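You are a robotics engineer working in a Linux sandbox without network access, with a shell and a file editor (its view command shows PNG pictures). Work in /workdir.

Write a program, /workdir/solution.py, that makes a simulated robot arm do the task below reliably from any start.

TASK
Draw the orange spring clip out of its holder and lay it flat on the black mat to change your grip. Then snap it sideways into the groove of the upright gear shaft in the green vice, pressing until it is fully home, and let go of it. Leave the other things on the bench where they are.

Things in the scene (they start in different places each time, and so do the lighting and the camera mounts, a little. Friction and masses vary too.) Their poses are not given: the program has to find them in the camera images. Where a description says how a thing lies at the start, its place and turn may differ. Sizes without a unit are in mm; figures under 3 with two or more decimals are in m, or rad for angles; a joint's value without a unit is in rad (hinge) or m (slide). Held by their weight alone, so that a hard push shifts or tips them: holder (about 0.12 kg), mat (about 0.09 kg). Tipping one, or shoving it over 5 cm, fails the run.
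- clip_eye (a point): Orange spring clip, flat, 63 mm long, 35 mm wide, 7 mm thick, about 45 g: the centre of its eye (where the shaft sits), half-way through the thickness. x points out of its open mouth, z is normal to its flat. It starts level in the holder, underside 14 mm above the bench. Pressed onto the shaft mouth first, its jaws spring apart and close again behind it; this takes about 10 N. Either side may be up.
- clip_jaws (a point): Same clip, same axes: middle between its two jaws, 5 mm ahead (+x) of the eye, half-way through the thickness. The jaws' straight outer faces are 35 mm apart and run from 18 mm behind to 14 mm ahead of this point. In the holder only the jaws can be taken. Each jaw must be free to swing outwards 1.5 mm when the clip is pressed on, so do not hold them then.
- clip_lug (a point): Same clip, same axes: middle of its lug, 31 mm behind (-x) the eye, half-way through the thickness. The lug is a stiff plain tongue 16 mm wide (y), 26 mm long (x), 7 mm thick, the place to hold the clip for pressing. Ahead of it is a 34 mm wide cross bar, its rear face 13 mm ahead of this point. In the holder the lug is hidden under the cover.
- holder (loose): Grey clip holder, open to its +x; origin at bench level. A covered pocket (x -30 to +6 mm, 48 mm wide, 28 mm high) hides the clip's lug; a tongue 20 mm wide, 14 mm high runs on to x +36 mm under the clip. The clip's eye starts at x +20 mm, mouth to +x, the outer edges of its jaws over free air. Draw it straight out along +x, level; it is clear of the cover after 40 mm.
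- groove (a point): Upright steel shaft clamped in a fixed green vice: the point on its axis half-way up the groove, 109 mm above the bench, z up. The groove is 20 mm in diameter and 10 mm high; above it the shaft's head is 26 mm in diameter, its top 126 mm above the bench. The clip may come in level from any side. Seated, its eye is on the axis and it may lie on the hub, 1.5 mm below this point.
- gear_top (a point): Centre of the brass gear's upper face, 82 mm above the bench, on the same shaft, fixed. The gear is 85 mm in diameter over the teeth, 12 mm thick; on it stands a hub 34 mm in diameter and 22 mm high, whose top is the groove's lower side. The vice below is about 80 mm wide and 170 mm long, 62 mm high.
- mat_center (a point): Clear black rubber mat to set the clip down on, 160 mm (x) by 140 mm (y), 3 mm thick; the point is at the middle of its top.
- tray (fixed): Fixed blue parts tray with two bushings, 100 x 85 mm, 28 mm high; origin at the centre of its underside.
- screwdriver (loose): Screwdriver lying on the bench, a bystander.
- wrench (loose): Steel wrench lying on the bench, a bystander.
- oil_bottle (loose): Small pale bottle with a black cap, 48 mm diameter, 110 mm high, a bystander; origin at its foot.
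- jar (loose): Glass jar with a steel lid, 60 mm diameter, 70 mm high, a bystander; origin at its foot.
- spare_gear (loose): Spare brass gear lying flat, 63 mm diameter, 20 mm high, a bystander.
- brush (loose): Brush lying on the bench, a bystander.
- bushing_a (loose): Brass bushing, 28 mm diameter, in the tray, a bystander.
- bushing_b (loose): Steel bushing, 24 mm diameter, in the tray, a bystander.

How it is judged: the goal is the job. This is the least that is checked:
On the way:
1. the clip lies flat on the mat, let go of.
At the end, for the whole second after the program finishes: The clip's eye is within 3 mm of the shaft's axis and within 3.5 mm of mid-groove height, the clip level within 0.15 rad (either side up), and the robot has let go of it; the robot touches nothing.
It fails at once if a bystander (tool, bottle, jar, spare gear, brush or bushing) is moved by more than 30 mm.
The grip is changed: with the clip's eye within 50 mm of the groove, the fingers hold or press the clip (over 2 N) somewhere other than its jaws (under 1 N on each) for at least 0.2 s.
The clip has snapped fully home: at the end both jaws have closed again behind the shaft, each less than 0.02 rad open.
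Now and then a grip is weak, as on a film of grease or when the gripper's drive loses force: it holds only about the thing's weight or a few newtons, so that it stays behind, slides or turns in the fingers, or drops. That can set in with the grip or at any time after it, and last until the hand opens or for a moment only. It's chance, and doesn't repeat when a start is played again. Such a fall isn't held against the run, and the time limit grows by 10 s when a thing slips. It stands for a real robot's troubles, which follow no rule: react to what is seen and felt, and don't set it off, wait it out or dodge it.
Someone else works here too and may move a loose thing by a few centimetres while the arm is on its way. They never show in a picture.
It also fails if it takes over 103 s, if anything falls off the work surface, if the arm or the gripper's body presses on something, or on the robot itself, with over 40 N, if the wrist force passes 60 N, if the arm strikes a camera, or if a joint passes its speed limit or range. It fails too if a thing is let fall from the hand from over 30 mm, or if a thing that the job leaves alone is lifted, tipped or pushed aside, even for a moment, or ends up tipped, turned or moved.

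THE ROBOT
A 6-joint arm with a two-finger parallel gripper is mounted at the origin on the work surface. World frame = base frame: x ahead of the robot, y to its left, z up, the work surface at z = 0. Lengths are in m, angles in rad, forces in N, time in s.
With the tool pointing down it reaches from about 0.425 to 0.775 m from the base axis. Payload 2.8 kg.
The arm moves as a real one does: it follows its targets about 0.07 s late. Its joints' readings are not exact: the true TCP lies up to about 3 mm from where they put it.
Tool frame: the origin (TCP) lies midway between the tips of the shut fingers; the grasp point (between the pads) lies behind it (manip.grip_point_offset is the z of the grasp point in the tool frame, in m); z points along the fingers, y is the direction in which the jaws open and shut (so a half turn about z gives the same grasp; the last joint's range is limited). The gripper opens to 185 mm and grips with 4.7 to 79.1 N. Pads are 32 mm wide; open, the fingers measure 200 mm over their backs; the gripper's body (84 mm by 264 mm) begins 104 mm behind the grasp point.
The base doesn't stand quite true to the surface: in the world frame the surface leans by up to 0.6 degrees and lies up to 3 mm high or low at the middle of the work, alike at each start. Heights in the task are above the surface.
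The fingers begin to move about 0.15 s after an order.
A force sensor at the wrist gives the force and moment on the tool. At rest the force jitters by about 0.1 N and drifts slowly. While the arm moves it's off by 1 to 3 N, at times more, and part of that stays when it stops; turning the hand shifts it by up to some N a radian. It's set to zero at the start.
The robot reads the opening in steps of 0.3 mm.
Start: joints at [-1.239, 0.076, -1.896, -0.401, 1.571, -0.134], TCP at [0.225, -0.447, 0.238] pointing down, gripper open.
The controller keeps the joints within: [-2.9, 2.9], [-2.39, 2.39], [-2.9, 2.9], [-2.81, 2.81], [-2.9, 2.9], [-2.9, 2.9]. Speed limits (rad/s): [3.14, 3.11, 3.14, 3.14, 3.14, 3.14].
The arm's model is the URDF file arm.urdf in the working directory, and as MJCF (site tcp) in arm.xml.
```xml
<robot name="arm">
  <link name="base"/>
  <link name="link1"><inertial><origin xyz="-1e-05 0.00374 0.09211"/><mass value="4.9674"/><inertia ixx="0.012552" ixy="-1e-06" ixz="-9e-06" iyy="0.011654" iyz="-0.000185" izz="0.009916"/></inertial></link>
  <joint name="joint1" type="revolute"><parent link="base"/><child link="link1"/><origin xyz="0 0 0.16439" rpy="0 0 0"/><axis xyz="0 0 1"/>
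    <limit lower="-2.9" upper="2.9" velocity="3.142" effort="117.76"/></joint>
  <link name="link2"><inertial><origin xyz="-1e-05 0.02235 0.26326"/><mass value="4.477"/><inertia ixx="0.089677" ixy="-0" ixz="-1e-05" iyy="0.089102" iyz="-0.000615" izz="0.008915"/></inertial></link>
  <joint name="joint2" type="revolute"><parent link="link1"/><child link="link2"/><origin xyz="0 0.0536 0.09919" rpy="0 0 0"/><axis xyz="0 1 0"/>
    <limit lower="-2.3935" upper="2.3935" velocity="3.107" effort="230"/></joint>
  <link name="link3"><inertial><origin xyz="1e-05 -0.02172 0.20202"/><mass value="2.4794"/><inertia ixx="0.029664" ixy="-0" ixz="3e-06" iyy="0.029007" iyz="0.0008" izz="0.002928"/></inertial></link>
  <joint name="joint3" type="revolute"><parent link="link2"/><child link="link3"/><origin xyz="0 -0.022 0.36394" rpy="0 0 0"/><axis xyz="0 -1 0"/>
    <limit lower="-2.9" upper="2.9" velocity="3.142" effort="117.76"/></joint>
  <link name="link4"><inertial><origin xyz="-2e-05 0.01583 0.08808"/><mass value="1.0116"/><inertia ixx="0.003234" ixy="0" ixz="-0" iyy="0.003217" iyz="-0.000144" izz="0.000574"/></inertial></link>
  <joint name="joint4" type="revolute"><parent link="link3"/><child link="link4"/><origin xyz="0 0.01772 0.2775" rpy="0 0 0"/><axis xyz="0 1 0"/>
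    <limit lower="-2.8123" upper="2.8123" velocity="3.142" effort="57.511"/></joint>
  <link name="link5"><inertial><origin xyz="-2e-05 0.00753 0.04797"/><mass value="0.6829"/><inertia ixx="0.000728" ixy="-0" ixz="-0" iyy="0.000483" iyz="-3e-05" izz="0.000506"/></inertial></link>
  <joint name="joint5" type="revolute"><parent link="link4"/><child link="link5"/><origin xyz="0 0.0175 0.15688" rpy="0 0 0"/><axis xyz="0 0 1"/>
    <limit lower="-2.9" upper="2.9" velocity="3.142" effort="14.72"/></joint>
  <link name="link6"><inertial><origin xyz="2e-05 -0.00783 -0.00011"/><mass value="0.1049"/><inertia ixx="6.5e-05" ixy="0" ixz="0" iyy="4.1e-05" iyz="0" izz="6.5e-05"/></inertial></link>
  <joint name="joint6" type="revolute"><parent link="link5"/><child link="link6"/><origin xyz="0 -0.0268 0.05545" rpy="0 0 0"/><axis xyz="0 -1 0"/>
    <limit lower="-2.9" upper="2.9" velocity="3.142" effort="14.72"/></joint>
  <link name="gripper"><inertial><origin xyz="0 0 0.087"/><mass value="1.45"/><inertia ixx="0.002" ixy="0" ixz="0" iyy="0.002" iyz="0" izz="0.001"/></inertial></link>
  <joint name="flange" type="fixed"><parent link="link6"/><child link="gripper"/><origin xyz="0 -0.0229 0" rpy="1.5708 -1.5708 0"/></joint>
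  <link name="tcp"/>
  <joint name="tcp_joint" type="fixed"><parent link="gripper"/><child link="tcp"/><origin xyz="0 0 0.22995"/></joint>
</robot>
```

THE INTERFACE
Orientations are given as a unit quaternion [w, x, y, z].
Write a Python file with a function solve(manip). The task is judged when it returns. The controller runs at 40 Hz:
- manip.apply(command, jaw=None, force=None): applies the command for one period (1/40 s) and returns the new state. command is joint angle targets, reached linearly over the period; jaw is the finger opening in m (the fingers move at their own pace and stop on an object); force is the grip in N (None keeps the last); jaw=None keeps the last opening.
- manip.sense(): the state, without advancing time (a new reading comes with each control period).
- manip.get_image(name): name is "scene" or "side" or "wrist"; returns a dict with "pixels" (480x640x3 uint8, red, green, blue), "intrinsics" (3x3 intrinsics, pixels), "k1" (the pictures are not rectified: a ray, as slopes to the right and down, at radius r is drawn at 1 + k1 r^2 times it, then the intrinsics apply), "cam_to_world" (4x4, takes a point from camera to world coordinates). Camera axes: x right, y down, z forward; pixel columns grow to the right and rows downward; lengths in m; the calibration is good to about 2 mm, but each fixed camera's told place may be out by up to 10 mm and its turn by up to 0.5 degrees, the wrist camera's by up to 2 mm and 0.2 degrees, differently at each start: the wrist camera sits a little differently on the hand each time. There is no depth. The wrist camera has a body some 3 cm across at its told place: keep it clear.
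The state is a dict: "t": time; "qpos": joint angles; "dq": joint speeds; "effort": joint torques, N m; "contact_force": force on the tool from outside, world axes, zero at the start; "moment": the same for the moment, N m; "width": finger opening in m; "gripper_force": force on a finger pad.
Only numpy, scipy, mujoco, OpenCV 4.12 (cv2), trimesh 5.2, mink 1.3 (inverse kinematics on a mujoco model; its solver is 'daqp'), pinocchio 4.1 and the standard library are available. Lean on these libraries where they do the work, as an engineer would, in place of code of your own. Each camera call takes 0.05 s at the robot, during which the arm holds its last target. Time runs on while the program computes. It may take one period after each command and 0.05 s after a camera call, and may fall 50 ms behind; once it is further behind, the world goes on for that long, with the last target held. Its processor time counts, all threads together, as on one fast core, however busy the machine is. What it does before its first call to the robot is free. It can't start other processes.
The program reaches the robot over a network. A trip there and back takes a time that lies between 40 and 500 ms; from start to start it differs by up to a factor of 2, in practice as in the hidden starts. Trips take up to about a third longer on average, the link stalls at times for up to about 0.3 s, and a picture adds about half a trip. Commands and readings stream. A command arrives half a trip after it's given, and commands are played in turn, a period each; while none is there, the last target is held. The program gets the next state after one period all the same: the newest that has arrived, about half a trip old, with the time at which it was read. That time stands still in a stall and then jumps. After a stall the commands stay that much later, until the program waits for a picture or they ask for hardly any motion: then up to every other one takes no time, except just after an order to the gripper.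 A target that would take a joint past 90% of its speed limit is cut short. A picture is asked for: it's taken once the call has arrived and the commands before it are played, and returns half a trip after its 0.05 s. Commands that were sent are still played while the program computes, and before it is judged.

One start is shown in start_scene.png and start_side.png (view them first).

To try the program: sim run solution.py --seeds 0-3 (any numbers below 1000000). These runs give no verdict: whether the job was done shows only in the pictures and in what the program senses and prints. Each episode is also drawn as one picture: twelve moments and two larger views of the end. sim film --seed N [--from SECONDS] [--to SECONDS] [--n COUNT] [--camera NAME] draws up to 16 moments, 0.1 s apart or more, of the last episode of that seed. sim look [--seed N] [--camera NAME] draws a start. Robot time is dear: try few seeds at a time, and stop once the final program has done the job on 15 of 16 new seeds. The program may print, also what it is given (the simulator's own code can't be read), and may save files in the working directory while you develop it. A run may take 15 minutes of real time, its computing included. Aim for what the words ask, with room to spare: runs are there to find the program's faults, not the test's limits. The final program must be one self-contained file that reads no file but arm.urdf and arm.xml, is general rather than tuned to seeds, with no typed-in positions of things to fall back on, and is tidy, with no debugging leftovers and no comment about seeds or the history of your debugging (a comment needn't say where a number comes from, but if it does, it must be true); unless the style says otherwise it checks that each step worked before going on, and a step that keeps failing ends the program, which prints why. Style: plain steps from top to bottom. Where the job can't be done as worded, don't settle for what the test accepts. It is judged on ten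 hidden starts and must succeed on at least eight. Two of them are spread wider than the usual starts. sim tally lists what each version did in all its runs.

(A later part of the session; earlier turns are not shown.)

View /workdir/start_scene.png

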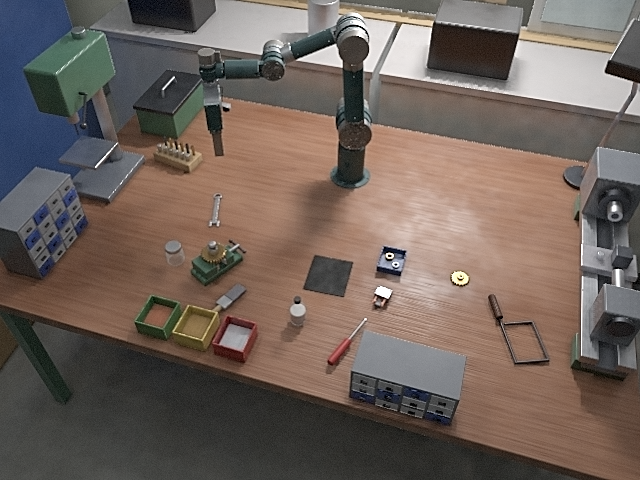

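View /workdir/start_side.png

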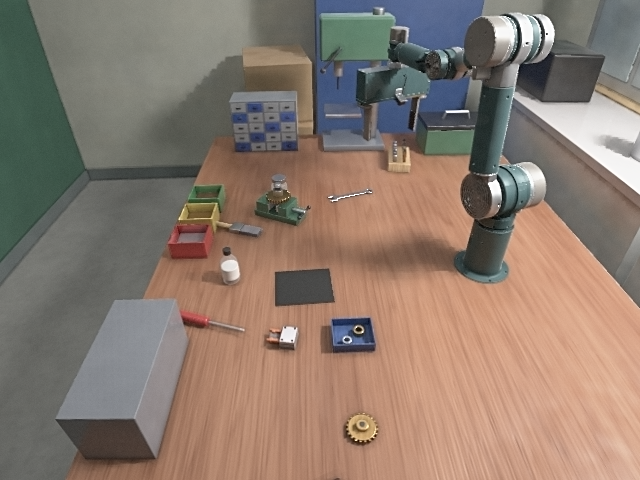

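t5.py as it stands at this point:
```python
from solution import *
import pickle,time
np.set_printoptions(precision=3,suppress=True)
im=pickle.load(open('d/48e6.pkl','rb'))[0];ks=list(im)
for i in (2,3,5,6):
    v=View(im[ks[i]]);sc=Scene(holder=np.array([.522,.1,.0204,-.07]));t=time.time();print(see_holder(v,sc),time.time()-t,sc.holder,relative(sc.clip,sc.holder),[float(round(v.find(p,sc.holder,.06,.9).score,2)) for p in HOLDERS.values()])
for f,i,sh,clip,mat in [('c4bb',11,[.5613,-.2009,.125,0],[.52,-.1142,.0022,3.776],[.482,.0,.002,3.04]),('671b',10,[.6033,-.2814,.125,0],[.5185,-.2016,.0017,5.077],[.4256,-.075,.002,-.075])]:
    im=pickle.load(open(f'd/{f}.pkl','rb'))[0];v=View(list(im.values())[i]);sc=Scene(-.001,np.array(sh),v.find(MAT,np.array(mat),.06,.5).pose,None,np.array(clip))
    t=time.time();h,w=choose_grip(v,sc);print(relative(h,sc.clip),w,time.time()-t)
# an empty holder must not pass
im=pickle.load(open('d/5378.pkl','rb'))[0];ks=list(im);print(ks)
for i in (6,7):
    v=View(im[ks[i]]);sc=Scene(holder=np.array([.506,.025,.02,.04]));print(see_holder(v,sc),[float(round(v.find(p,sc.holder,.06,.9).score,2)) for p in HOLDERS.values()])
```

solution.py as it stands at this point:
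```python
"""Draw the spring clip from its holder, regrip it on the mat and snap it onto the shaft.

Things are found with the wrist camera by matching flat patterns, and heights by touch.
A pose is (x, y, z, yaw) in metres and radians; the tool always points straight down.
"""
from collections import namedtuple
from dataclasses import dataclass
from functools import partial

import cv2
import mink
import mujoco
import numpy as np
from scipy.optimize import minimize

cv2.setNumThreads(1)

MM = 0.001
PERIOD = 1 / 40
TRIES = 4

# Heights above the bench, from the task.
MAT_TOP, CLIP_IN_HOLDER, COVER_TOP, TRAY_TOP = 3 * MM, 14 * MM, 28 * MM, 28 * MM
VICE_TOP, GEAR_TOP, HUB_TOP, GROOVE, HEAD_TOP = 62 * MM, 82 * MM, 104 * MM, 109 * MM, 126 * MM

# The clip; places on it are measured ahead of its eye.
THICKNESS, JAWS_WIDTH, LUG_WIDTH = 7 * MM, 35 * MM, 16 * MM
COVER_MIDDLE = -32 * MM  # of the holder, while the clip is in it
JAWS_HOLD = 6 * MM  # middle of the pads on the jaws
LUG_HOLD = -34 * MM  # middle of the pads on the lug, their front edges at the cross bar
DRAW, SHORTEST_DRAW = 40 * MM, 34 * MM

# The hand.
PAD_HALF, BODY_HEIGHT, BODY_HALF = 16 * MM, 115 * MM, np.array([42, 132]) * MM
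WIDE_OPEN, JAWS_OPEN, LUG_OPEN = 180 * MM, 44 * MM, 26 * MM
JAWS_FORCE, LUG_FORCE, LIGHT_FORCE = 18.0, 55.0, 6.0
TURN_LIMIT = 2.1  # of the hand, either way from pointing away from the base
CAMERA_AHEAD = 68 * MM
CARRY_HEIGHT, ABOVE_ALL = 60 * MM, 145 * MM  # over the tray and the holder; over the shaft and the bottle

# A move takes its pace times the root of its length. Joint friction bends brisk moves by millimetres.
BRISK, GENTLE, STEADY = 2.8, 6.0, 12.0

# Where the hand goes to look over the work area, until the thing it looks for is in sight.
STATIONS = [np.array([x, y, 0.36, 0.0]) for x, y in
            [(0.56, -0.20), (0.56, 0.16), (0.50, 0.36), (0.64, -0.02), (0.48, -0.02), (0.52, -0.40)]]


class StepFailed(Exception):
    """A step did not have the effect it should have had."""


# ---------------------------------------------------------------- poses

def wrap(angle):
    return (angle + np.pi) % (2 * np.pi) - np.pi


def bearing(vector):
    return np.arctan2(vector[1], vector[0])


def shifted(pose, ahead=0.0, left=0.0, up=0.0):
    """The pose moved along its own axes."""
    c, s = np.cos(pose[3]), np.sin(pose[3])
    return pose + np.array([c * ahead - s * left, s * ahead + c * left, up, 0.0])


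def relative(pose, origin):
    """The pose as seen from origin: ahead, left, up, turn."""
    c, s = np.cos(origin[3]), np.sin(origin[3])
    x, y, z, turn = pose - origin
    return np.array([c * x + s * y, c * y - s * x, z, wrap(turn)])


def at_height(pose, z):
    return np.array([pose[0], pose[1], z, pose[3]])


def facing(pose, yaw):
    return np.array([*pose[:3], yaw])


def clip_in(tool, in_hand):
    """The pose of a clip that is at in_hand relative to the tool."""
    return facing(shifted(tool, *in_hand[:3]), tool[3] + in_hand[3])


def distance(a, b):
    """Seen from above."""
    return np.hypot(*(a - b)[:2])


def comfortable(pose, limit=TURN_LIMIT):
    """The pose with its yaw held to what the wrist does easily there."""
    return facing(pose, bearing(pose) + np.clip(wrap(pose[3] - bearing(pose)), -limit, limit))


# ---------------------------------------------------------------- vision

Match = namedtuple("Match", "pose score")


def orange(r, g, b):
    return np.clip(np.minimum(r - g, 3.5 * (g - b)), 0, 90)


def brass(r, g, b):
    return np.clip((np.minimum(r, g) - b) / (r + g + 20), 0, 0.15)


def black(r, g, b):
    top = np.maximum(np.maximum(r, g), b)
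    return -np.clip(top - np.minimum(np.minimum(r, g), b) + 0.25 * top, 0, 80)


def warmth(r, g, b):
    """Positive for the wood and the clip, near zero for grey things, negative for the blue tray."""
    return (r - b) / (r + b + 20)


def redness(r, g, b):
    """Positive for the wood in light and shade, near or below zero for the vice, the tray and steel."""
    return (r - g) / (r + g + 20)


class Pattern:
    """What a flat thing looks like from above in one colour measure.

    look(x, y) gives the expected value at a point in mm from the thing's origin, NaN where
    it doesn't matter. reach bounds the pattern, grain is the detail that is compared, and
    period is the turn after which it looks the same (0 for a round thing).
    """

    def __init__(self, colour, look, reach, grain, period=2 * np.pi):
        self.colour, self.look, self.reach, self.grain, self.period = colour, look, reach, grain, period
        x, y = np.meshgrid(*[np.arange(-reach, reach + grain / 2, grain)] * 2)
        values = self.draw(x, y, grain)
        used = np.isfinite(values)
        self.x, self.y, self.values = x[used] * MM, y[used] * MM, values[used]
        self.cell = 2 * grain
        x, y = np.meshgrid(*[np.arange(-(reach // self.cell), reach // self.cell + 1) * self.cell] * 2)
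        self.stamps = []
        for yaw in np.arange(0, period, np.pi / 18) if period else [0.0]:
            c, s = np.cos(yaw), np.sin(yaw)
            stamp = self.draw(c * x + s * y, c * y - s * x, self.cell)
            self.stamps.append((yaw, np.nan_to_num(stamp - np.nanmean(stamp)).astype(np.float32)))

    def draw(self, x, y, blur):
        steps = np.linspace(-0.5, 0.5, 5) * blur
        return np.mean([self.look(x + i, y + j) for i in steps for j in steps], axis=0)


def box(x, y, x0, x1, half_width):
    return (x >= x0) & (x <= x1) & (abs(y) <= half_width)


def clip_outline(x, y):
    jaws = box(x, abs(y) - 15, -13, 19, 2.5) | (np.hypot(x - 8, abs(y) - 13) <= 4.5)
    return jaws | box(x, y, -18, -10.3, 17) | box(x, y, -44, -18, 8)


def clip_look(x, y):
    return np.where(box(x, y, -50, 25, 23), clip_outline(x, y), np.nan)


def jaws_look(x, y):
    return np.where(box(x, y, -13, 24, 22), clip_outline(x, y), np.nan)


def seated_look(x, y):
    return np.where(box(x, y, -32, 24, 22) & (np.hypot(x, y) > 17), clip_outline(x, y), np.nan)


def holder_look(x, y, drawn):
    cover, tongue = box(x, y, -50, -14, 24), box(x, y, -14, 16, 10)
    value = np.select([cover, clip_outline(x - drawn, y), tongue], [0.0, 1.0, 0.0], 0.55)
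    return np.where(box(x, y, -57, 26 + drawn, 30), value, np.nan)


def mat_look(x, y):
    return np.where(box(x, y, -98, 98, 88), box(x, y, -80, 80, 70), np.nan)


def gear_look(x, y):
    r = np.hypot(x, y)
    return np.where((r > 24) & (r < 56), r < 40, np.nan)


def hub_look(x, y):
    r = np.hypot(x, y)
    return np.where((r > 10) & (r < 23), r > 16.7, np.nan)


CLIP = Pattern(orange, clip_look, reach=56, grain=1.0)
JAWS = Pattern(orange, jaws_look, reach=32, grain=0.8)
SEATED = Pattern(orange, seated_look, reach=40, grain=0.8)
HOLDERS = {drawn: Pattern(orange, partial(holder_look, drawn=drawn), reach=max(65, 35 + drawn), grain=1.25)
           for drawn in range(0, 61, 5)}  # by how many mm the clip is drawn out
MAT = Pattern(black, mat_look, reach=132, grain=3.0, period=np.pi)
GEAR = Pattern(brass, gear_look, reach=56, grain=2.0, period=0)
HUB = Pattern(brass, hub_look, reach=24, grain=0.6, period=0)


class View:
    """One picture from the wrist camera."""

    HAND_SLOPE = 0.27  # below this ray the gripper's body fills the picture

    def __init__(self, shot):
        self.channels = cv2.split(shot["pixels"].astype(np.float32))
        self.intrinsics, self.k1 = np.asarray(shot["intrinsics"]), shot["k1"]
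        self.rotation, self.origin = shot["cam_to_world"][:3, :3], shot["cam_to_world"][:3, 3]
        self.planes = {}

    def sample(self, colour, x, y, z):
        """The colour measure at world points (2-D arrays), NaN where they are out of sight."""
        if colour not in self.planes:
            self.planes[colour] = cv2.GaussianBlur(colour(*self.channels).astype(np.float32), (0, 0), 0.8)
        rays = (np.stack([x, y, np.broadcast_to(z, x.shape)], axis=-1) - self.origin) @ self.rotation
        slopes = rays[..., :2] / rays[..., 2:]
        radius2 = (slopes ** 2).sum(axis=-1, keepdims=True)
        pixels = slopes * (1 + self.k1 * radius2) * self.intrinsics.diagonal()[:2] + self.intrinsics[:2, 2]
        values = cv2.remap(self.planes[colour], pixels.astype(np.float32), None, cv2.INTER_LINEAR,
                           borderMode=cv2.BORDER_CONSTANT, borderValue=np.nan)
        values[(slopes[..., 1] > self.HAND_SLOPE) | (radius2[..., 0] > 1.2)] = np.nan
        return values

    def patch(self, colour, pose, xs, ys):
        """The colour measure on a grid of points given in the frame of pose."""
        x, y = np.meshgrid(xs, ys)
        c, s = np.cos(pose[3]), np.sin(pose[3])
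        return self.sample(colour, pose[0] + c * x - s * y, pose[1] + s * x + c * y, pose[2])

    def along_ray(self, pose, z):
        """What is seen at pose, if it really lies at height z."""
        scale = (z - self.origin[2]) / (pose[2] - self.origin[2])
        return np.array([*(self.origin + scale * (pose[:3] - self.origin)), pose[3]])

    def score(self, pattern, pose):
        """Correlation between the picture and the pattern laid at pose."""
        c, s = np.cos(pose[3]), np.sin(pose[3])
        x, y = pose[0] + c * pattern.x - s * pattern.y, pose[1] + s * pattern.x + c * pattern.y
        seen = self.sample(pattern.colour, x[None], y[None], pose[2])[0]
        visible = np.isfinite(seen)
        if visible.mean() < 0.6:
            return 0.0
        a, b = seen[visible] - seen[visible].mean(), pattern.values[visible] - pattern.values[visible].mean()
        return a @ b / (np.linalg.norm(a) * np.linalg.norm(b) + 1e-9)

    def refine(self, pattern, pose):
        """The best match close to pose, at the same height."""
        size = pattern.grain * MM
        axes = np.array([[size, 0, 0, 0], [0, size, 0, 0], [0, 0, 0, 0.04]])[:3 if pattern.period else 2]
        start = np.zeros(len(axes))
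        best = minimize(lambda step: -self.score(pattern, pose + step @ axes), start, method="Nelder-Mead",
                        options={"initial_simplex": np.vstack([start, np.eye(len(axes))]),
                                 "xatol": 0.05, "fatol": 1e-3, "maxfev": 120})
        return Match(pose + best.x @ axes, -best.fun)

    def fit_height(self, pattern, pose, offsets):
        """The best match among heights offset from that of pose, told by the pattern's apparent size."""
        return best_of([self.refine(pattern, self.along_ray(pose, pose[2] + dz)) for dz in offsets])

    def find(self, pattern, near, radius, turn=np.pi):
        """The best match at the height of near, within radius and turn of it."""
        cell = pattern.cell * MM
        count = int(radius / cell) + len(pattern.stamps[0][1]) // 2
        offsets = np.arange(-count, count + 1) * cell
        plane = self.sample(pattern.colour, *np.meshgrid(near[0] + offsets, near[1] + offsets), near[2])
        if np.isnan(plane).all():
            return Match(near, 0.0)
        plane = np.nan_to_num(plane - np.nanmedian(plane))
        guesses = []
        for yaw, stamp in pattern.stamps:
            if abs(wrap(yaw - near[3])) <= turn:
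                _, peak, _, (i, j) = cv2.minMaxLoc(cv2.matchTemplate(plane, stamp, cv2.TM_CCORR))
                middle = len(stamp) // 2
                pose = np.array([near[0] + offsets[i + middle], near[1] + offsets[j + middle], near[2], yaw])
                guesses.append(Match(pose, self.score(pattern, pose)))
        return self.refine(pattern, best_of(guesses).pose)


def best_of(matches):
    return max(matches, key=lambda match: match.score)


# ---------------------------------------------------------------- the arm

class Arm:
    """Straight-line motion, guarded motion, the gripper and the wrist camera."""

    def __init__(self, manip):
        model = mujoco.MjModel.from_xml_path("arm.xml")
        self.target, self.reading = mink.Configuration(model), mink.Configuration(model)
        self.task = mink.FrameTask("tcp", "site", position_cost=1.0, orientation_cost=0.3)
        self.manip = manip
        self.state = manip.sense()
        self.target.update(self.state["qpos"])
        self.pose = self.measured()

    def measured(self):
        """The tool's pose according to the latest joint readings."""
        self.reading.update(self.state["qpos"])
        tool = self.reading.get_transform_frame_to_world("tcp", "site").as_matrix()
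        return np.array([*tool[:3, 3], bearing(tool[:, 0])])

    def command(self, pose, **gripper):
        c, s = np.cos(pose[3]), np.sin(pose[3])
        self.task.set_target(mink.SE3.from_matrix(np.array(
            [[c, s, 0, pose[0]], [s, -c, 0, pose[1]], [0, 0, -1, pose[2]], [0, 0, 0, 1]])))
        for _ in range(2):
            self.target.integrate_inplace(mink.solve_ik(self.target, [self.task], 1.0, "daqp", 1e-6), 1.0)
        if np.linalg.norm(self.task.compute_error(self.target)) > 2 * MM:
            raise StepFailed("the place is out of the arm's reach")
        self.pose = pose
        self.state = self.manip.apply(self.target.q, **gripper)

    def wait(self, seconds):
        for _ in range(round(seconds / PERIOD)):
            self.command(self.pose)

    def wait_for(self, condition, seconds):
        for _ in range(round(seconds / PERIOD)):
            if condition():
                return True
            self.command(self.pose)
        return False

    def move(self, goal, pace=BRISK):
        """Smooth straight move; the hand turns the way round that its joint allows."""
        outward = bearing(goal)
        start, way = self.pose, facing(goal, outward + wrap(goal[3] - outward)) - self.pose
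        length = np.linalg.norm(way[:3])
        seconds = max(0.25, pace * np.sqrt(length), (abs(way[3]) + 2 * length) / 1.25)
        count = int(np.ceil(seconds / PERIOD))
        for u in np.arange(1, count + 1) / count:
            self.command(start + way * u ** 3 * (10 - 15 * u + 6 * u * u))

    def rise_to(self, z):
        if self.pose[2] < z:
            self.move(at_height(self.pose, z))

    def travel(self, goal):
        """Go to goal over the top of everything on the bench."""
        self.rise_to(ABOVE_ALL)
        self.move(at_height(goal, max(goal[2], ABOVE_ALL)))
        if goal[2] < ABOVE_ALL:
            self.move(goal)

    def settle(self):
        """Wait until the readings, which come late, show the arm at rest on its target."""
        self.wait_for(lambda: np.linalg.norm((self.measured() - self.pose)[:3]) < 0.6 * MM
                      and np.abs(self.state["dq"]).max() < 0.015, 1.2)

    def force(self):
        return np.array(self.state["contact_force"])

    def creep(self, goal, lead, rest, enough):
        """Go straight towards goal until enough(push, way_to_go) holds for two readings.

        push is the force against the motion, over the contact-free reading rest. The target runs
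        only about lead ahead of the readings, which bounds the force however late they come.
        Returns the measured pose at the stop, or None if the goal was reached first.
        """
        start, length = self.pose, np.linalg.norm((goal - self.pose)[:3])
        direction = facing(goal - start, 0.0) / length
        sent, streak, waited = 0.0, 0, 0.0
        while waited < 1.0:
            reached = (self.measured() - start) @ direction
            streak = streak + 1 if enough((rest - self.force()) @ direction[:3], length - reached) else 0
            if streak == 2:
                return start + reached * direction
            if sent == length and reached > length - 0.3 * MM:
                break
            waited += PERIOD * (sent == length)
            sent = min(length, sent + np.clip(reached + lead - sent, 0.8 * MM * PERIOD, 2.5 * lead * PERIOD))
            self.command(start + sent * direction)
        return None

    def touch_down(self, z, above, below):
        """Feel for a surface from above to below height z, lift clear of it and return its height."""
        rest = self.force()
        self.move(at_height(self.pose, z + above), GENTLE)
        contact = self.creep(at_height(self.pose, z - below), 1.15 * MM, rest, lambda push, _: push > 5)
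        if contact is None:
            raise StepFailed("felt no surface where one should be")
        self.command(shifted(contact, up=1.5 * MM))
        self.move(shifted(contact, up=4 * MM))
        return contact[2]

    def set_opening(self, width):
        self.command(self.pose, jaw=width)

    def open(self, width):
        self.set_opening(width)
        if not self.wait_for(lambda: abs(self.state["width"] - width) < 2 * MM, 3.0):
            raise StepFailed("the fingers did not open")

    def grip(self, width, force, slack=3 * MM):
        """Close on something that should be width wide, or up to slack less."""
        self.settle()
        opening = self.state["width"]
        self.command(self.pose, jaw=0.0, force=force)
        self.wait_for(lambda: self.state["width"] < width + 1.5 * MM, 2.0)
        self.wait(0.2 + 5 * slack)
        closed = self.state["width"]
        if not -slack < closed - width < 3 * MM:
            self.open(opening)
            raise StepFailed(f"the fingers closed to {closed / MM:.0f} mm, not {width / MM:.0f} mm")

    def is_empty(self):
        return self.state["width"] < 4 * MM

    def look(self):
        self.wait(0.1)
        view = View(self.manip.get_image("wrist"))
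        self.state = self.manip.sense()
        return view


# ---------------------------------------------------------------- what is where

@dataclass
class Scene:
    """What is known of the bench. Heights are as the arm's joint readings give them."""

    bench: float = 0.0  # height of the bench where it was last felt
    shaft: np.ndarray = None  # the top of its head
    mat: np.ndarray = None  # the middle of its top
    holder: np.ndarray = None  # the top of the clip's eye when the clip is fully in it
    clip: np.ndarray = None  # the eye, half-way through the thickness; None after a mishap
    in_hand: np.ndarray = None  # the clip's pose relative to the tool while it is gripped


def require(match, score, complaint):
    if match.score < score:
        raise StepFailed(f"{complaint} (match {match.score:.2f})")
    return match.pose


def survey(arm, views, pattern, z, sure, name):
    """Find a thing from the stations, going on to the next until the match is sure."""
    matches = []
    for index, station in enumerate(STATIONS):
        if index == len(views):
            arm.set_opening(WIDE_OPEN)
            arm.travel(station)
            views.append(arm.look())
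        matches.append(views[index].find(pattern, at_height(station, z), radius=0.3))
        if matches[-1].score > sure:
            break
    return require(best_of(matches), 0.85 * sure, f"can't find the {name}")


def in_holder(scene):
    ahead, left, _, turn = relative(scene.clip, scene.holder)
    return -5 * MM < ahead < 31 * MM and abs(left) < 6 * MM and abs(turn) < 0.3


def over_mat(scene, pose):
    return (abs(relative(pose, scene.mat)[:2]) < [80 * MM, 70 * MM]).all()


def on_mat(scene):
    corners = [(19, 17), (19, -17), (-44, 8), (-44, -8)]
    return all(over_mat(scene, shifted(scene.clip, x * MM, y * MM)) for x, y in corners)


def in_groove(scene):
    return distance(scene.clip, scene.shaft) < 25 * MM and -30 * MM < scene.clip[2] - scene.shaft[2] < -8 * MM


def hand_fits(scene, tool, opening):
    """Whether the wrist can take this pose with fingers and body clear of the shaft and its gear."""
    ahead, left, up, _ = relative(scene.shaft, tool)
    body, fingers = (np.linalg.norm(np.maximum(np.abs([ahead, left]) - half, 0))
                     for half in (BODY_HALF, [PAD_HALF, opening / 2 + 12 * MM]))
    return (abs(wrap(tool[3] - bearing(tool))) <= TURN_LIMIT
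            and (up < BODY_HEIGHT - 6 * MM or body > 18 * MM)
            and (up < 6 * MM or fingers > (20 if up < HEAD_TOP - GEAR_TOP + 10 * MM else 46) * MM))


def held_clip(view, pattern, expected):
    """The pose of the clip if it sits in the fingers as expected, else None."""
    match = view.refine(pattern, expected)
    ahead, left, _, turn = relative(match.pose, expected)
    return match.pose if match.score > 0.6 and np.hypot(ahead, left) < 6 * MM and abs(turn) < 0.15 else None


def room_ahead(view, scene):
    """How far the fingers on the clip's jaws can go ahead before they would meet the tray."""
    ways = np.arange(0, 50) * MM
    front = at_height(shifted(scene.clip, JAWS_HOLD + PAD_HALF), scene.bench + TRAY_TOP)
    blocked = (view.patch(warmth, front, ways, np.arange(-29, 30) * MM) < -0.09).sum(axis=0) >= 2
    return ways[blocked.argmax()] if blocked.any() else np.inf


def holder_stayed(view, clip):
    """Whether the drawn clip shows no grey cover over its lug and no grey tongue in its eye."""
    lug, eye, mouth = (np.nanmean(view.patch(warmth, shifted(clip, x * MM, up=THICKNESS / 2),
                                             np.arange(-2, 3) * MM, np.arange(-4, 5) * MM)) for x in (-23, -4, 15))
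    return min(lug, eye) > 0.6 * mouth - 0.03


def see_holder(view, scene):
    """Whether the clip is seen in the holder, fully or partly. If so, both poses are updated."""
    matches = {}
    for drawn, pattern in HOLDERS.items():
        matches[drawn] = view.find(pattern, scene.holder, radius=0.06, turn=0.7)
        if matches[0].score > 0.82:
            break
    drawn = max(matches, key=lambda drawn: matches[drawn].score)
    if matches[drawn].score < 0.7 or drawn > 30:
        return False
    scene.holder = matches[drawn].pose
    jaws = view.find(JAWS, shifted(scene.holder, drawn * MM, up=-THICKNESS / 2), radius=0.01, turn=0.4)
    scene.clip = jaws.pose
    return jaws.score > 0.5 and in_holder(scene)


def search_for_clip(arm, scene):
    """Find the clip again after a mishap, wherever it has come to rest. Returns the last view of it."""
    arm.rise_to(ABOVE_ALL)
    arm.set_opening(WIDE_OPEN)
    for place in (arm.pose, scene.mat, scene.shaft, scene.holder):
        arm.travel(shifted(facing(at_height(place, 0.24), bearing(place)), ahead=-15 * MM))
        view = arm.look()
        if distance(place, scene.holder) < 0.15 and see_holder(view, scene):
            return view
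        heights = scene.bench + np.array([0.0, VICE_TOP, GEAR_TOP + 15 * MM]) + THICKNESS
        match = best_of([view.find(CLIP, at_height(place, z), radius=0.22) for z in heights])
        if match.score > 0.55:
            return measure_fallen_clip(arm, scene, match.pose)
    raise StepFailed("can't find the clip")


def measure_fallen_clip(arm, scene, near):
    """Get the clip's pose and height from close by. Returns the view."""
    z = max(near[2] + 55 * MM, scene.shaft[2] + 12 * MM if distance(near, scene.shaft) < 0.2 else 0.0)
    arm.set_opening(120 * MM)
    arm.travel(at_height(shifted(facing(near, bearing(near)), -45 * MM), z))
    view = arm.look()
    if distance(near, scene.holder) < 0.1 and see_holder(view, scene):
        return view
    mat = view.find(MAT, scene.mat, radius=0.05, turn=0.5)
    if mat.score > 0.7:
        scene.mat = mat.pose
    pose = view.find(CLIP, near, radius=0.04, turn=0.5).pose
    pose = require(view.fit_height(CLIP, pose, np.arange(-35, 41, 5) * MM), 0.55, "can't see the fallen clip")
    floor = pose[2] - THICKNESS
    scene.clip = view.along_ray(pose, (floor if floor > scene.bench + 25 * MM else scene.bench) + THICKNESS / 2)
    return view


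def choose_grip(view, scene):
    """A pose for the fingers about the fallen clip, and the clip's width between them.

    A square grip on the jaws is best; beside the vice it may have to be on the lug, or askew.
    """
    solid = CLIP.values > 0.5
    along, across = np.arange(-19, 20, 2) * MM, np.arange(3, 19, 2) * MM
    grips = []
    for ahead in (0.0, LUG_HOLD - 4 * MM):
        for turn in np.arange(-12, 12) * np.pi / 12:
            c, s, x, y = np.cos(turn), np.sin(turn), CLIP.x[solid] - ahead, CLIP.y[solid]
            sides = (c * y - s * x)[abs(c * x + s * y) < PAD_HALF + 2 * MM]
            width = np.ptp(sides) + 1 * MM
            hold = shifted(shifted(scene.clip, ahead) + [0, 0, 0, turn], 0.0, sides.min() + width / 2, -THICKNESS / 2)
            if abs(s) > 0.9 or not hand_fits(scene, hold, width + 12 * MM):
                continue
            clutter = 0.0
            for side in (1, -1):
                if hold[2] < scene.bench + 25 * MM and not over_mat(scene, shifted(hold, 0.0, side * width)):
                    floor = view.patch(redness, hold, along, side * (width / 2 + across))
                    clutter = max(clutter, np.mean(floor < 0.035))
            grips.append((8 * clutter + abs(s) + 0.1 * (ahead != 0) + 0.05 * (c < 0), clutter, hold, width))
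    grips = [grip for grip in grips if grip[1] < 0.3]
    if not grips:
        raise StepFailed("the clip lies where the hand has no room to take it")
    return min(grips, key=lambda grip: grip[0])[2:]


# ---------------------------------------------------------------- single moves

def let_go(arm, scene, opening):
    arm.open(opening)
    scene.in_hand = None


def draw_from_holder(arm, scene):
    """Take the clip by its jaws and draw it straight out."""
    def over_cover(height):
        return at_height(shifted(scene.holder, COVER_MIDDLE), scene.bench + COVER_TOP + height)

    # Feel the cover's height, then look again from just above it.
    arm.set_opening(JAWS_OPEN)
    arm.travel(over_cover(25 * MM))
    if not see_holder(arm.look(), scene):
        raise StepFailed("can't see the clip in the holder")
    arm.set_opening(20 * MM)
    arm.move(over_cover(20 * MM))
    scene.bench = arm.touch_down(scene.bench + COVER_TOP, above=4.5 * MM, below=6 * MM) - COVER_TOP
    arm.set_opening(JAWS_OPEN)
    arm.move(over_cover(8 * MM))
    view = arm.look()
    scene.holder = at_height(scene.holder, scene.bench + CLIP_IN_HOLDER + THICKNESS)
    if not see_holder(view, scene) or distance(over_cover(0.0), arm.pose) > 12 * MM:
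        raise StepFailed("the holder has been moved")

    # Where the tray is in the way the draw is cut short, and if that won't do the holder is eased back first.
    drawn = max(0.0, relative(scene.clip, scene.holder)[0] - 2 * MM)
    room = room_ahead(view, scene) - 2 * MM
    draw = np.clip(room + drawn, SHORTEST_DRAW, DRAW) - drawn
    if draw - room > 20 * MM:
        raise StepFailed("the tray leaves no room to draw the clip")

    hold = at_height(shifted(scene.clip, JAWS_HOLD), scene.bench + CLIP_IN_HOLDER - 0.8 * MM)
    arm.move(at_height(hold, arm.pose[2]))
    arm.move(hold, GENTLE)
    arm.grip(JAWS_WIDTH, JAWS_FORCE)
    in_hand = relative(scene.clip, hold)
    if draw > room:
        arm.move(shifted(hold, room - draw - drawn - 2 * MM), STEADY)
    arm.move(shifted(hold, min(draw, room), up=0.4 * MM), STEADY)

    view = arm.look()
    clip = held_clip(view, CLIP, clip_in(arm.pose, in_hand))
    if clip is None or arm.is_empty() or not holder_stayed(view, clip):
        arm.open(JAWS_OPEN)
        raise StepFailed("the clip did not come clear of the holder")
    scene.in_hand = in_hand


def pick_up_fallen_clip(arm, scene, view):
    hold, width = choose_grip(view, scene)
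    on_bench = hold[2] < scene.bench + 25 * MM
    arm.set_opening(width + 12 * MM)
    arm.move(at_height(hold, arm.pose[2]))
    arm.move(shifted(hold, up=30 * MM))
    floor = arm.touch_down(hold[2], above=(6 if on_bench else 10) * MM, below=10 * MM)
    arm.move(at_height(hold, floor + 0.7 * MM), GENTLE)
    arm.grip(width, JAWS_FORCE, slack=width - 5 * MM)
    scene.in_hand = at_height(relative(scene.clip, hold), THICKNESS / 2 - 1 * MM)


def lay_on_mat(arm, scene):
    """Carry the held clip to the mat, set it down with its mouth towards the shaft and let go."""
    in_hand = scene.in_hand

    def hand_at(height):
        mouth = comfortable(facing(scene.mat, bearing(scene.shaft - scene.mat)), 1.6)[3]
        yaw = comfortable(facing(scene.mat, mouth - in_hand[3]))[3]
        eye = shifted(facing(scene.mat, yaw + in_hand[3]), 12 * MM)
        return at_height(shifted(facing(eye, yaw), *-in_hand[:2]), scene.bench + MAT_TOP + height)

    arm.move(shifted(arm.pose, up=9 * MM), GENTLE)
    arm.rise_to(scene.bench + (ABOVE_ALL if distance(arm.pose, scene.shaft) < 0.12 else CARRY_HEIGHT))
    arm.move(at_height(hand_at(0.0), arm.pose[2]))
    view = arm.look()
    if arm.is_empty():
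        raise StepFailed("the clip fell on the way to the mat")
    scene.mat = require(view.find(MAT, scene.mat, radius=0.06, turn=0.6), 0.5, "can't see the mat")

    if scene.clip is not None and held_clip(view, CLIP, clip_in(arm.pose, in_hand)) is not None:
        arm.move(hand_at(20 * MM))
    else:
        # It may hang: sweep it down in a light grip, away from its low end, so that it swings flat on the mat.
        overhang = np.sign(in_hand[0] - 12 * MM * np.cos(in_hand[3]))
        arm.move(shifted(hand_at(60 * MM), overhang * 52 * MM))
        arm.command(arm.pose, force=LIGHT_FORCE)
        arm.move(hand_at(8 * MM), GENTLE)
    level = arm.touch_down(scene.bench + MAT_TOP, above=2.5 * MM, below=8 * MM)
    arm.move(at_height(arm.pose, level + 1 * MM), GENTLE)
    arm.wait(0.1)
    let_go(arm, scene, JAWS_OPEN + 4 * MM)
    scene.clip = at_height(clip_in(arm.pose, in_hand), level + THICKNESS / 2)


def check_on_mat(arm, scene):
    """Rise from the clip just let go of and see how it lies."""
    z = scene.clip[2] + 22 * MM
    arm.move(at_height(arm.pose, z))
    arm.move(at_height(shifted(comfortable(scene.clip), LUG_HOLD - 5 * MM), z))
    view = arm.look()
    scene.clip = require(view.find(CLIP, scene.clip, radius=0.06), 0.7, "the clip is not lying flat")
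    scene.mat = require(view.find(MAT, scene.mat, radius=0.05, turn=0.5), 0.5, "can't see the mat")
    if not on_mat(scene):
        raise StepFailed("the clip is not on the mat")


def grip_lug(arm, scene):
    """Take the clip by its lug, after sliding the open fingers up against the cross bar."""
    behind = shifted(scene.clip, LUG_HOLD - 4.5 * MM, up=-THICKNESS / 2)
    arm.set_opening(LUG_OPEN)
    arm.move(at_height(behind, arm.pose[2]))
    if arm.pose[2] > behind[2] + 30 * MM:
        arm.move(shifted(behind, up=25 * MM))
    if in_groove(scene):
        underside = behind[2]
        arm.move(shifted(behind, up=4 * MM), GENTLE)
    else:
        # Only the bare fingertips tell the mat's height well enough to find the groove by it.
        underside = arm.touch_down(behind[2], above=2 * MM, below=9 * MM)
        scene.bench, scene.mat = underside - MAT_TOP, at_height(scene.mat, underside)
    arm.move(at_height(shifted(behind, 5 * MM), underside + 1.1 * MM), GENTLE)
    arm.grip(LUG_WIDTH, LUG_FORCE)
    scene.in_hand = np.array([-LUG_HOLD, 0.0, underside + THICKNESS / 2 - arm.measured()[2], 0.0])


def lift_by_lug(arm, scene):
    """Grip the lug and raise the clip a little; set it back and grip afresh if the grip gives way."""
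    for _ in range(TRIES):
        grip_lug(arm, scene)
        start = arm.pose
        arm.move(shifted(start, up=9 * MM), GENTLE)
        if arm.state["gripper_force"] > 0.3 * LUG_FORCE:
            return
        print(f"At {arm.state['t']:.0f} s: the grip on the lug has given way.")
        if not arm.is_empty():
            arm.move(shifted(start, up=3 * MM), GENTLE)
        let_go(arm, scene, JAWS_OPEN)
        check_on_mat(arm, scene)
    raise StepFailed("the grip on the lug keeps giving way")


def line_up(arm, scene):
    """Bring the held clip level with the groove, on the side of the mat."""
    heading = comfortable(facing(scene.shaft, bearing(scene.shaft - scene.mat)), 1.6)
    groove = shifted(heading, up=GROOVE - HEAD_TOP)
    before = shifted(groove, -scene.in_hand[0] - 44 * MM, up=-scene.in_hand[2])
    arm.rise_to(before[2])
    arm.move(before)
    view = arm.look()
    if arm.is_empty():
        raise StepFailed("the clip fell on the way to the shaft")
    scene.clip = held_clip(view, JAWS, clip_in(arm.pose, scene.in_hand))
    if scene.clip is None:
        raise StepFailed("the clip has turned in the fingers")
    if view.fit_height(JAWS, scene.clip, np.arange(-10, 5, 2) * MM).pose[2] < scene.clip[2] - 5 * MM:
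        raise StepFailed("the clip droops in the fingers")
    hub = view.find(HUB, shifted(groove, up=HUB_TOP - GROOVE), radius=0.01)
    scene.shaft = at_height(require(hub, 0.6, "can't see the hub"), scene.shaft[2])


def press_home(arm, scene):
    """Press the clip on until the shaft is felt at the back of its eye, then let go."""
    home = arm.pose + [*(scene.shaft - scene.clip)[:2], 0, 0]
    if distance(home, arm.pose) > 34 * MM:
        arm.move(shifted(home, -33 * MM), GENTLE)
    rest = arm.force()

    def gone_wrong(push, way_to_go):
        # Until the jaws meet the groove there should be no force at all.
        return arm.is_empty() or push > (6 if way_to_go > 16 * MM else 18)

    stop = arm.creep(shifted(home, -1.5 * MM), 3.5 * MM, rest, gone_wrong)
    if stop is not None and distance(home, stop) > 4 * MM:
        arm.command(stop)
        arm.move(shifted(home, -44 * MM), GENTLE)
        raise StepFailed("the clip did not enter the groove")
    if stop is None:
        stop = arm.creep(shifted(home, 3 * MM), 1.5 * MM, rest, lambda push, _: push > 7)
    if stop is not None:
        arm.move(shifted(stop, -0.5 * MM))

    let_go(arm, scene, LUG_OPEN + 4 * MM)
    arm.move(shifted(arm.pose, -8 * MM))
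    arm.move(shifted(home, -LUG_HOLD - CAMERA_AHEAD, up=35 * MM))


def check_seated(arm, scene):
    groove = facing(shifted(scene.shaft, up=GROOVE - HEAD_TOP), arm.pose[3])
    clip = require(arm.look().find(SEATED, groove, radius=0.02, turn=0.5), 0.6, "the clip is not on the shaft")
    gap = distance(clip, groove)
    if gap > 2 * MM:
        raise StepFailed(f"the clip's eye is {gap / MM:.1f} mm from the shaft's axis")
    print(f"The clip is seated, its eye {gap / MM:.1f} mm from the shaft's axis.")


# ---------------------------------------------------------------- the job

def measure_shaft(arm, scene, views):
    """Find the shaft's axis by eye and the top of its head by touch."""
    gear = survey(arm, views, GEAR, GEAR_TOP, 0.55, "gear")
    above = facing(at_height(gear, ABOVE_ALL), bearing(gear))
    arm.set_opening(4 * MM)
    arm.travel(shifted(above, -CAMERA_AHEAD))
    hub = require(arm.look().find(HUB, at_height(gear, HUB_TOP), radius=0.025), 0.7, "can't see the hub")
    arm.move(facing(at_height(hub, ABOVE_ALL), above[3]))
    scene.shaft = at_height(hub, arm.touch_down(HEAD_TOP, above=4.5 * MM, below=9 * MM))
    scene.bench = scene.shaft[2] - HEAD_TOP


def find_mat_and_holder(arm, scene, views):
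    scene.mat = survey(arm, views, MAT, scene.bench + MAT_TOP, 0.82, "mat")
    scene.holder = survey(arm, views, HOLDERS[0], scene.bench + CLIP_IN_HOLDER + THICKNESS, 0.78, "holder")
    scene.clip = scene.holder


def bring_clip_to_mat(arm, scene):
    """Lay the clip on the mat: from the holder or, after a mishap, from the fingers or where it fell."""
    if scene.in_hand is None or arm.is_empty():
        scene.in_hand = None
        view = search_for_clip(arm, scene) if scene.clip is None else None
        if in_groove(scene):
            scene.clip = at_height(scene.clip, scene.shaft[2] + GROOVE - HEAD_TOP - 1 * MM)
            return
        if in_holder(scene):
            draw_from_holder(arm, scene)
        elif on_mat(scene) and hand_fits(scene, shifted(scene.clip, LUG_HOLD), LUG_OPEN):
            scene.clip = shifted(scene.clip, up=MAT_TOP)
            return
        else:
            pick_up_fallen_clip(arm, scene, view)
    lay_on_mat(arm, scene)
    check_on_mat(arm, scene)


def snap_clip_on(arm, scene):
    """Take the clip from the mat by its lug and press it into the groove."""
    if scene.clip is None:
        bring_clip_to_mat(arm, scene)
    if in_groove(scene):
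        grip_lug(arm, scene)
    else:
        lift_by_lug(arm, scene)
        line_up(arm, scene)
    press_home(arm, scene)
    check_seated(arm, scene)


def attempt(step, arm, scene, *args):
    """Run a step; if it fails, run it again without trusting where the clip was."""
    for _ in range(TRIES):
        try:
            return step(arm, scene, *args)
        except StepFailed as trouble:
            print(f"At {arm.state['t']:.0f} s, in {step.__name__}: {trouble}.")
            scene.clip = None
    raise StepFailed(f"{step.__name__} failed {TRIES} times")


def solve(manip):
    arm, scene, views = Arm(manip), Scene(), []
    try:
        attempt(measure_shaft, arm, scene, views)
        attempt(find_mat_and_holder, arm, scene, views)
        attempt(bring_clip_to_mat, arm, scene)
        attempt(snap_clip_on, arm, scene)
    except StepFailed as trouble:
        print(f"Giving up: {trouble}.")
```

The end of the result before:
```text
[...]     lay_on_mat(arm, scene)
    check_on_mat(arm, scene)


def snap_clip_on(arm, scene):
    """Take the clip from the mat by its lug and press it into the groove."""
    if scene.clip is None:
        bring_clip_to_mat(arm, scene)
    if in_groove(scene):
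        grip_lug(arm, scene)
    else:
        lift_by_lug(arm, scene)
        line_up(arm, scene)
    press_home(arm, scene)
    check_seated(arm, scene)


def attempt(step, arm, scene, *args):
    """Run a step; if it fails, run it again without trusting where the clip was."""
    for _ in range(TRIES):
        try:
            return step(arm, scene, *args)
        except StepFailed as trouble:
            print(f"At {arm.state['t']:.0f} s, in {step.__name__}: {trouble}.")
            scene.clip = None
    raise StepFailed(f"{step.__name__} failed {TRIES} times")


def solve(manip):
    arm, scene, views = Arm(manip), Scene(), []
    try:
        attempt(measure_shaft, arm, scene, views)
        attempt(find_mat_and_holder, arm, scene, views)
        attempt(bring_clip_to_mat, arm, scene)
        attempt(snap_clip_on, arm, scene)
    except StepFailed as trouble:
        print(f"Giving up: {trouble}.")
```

```bash
cd /workdir; python - <<'E'
s=open('solution.py').read()
def rep(a,b):
    global s
    assert s.count(a)==1,a
    s=s.replace(a,b)
def between(a,b,new):
    global s
    i=s.index(a);j=s.index(b,i);s=s[:i]+new+s[j:]
rep("if match.score > 0.55:","if match.score > 0.6:")
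rep("* MM), 0.55, \"can't see the fallen","* MM), 0.6, \"can't see the fallen")
rep("self.colour, self.look, self.reach, self.grain, self.period = colour, look, reach, grain, period","self.colour, self.look, self.grain, self.period = colour, look, grain, period")
rep("_, peak, _, (i, j) = cv2.minMaxLoc(cv2.matchTemplate(plane, stamp, cv2.TM_CCORR))","i, j = cv2.minMaxLoc(cv2.matchTemplate(plane, stamp, cv2.TM_CCORR))[3]")
rep("0.2 + 5 * slack","0.2 + slack / FINGER_SPEED")
rep("CAMERA_AHEAD = 68 * MM","CAMERA_AHEAD, FINGER_SPEED = 68 * MM, 0.18")
rep('''    scene.bench = arm.touch_down(scene.bench + COVER_TOP, above=4.5 * MM, below=6 * MM) - COVER_TOP
    arm.set_opening(JAWS_OPEN)
    arm.move(over_cover(8 * MM))
    view = arm.look()
    scene.holder = at_height(scene.holder, scene.bench + CLIP_IN_HOLDER + THICKNESS)
''','''    bench = arm.touch_down(scene.bench + COVER_TOP, above=4.5 * MM, below=6 * MM) - COVER_TOP
    arm.set_opening(JAWS_OPEN)
    arm.move(shifted(arm.pose, up=4 * MM))
    view = arm.look()
    scene.holder = at_height(scene.holder, bench + CLIP_IN_HOLDER + THICKNESS)
''')
rep('''        raise StepFailed("the holder has been moved")
''','''        raise StepFailed("the holder has been moved")
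    scene.bench = bench
''')
between("def choose_grip","# ---------------------------------------------------------------- single moves",'''def near_bench(scene, z):
    return z < scene.bench + 25 * MM


def clutter(view, scene, hold, width):
    """The share of the ground under the worse-placed finger that is neither bare wood nor mat."""
    along, across = np.arange(-19, 20, 2) * MM, width / 2 + np.arange(3, 19, 2) * MM
    return max([0.0] + [np.mean(view.patch(redness, hold, along, side * across) < 0.035)
                        for side in (1, -1) if not over_mat(scene, shifted(hold, left=side * width))])


def choose_grip(view, scene):
    """A pose for the fingers about the fallen clip, and the clip's width between them.

    A square grip on the jaws is best; beside the vice it may have to be on the lug, or askew.
    """
    solid = CLIP.values > 0.5
    grips = []
    for ahead in (0.0, LUG_HOLD - 4 * MM):
        x, y = CLIP.x[solid] - ahead, CLIP.y[solid]
        for turn in np.arange(-12, 12) * np.pi / 12:
            c, s = np.cos(turn), np.sin(turn)
            between_pads = (c * y - s * x)[abs(c * x + s * y) < PAD_HALF + 2 * MM]
            width = np.ptp(between_pads) + 1 * MM
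            hold = facing(shifted(scene.clip, ahead, up=-THICKNESS / 2), scene.clip[3] + turn)
            hold = shifted(hold, left=between_pads.min() + width / 2)
            in_the_way = clutter(view, scene, hold, width) if near_bench(scene, hold[2]) else 0.0
            if abs(s) < 0.9 and in_the_way < 0.3 and hand_fits(scene, hold, width + 12 * MM):
                cost = 8 * in_the_way + abs(s) + 0.1 * (ahead != 0) + 0.05 * (c < 0)
                grips.append((cost, hold, width))
    if not grips:
        raise StepFailed("the clip lies where the hand has no room to take it")
    return min(grips, key=lambda grip: grip[0])[1:]


''')
rep("    on_bench = hold[2] < scene.bench + 25 * MM\n","")
rep("(6 if on_bench else 10)","(6 if near_bench(scene, hold[2]) else 10)")
rep("(floor if floor > scene.bench + 25 * MM else scene.bench)","(scene.bench if near_bench(scene, floor) else floor)")
rep('''def pick_up_fallen_clip(arm, scene, view):
''','''def pick_up_fallen_clip(arm, scene, view):
    """Lower the open fingers about the clip until they touch what it lies on, and close them."""
''')
open('solution.py','w').write(s)
E
python t5.py | sed -n 5,6p
cat solution.py rec.py > dev.py; sim run dev.py --seeds 0;  sim run dev.py --seeds 24
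(cat solution.py rec.py; cat <<'E'
_ph=press_home;_once=[]
def press_home(arm,scene):
    if _once: return _ph(arm,scene)
    _once.append(1)
    home = arm.pose + [*(scene.shaft - scene.clip)[:2], 0, 0]
    arm.move(shifted(home,-.033),GENTLE);arm.creep(shifted(home,-.0075),.0035,arm.force(),lambda p,_:p>18)
    let_go(arm,scene,.03);arm.move(shifted(arm.pose,-.008));arm.move(shifted(home,-.034,up=.035))
E
) > dev_g.py; sim run dev_g.py --seeds 19; sim tally | tail -4
```

```text
[-0.036 -0.006 -0.004  0.262] 0.0323950789200973 0.01015162467956543
[-0.     0.    -0.004  0.   ] 0.035 0.012304544448852539
seed 0: ran (53.13 s, 0.25 s of it while the program computed)
  peaks (forces smoothed over 0.04 s; joint_speed as a share of its limit): {'wrist_N': 21.18, 'joint_speed': 0.46}
  printed:
      2.3 survey [ 545.9 -238.4   82.     0. ]
      touch exp 126.0 got 124.8 in 3.8s
      8.8 survey [481.2 -59.6   1.8  46.1]
      11.8 survey [ 525.9  201.1   19.8 5378.4]
      touch exp 26.8 got 28.1 in 3.0s
      held [ -0.1  -0.7   0.  -11.2] 0.8
      25.2 draw_from_holder 
      held [-0.  -0.5  0.  -3. ] 0.84
      touch exp 3.1 got 1.7 in 3.4s
      33.4 lay_on_mat 
      touch exp 1.7 got 1.7 in 2.6s
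      held [  0.6  -0.2   0.  -11.8] 0.82
      42.7 line_up 
      51.0 press_home 
    The clip is seated, its eye 0.2 mm from the shaft's axis.
    log cfbd weak at [32, 33, 50]
    gear:0.75 hub:0.97 mat:0.99 holder:0.91 room:0.033 mat:0.76 flat:0.94 mat:0.82 hub:0.97 shaft:0.93
seed 0 drawn, picture: /workdir/pics/film_29_0.png
1 run
seed 24: ran (54.73 s, 0.23 s of it while the program computed)
  peaks (forces smoothed over 0.04 s; joint_speed as a share of its limit): {'wrist_N': 31.86, 'joint_speed': 0.47}; upsets: ['mat was moved 35 mm at 3.9 s']
  printed:
      2.4 survey [ 438.3 -186.2   82.     0. ]
      touch exp 126.0 got 124.1 in 4.2s
      9.4 survey [537.7   5.    1.1 -81.1]
      12.4 survey [638.1 248.8  19.1  72.9]
      touch exp 26.1 got 28.9 in 2.6s
      held [-0.2  1.5  0.  15. ] 0.83
      25.1 draw_from_holder 
      held [ 0.   1.4  0.  18.4] 0.86
      touch exp 3.9 got 2.0 in 3.6s
      34.0 lay_on_mat 
      touch exp 2.0 got 2.1 in 2.6s
      held [  2.9   1.2   0.  -15.9] 0.84
      43.5 line_up 
      52.6 press_home 
    The clip is seated, its eye 0.6 mm from the shaft's axis.
    log 8d70 weak at []
    gear:0.68 hub:0.97 mat:0.96 holder:0.92 room:inf mat:0.78 flat:0.95 mat:0.84 hub:0.97 shaft:0.92
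seed 24 drawn, picture: /workdir/pics/film_30_24.png
1 run
seed 19: ran (62.22 s, 0.5 s of it while the program computed)
  peaks (forces smoothed over 0.04 s; joint_speed as a share of its limit): {'wrist_N': 25.83, 'joint_speed': 0.69}
  printed:
      2.4 survey [ 591.8 -294.4   82.     0. ]
      touch exp 126.0 got 125.0 in 4.2s
      9.4 survey [490.5 -90.2   2.    6.4]
      9.4 survey [ 532.9   32.9   20.  6004.6]
      touch exp 27.0 got 27.2 in 3.7s
      held [-0.2  1.2  0.   3.7] 0.84
      23.9 draw_from_holder 
      held [0.6 1.1 0.  3.2] 0.88
      touch exp 2.2 got 1.7 in 3.2s
      31.6 lay_on_mat 
      touch exp 1.7 got 1.6 in 2.8s
      held [  0.6   0.7   0.  -21.2] 0.79
      41.6 line_up 
    At 49 s, in snap_clip_on: the clip's eye is 5.3 mm from the shaft's axis.
      52.4 search_for_clip [ 589.5 -291.   109.1 5150.3]
      60.0 press_home 
    The clip is seated, its eye 1.2 mm from the shaft's axis.
    log 008b weak at [31, 47]
    gear:0.78 hub:0.96 mat:0.96 holder:0.86 room:inf mat:0.76 flat:0.95 mat:0.84 hub:0.96 shaft:0.84 clip:0.78 shaft:0.94
seed 19 drawn, picture: /workdir/pics/film_31_19.png
1 run
version 18, dev_18.py: 1 runs, on seeds 18; peak wrist force 21 N, highest fall 15 mm, largest shift of a thing to be left alone 0 mm
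version 19, dev.py: 2 runs, on seeds 0,24; peak wrist force 32 N, highest fall 0 mm, largest shift of a thing to be left alone 27 mm
version 20, dev_g.py: 1 runs, on seeds 19; peak wrist force 26 N, highest fall 0 mm, largest shift of a thing to be left alone 1 mm
The program as it stands hasn't run.
```

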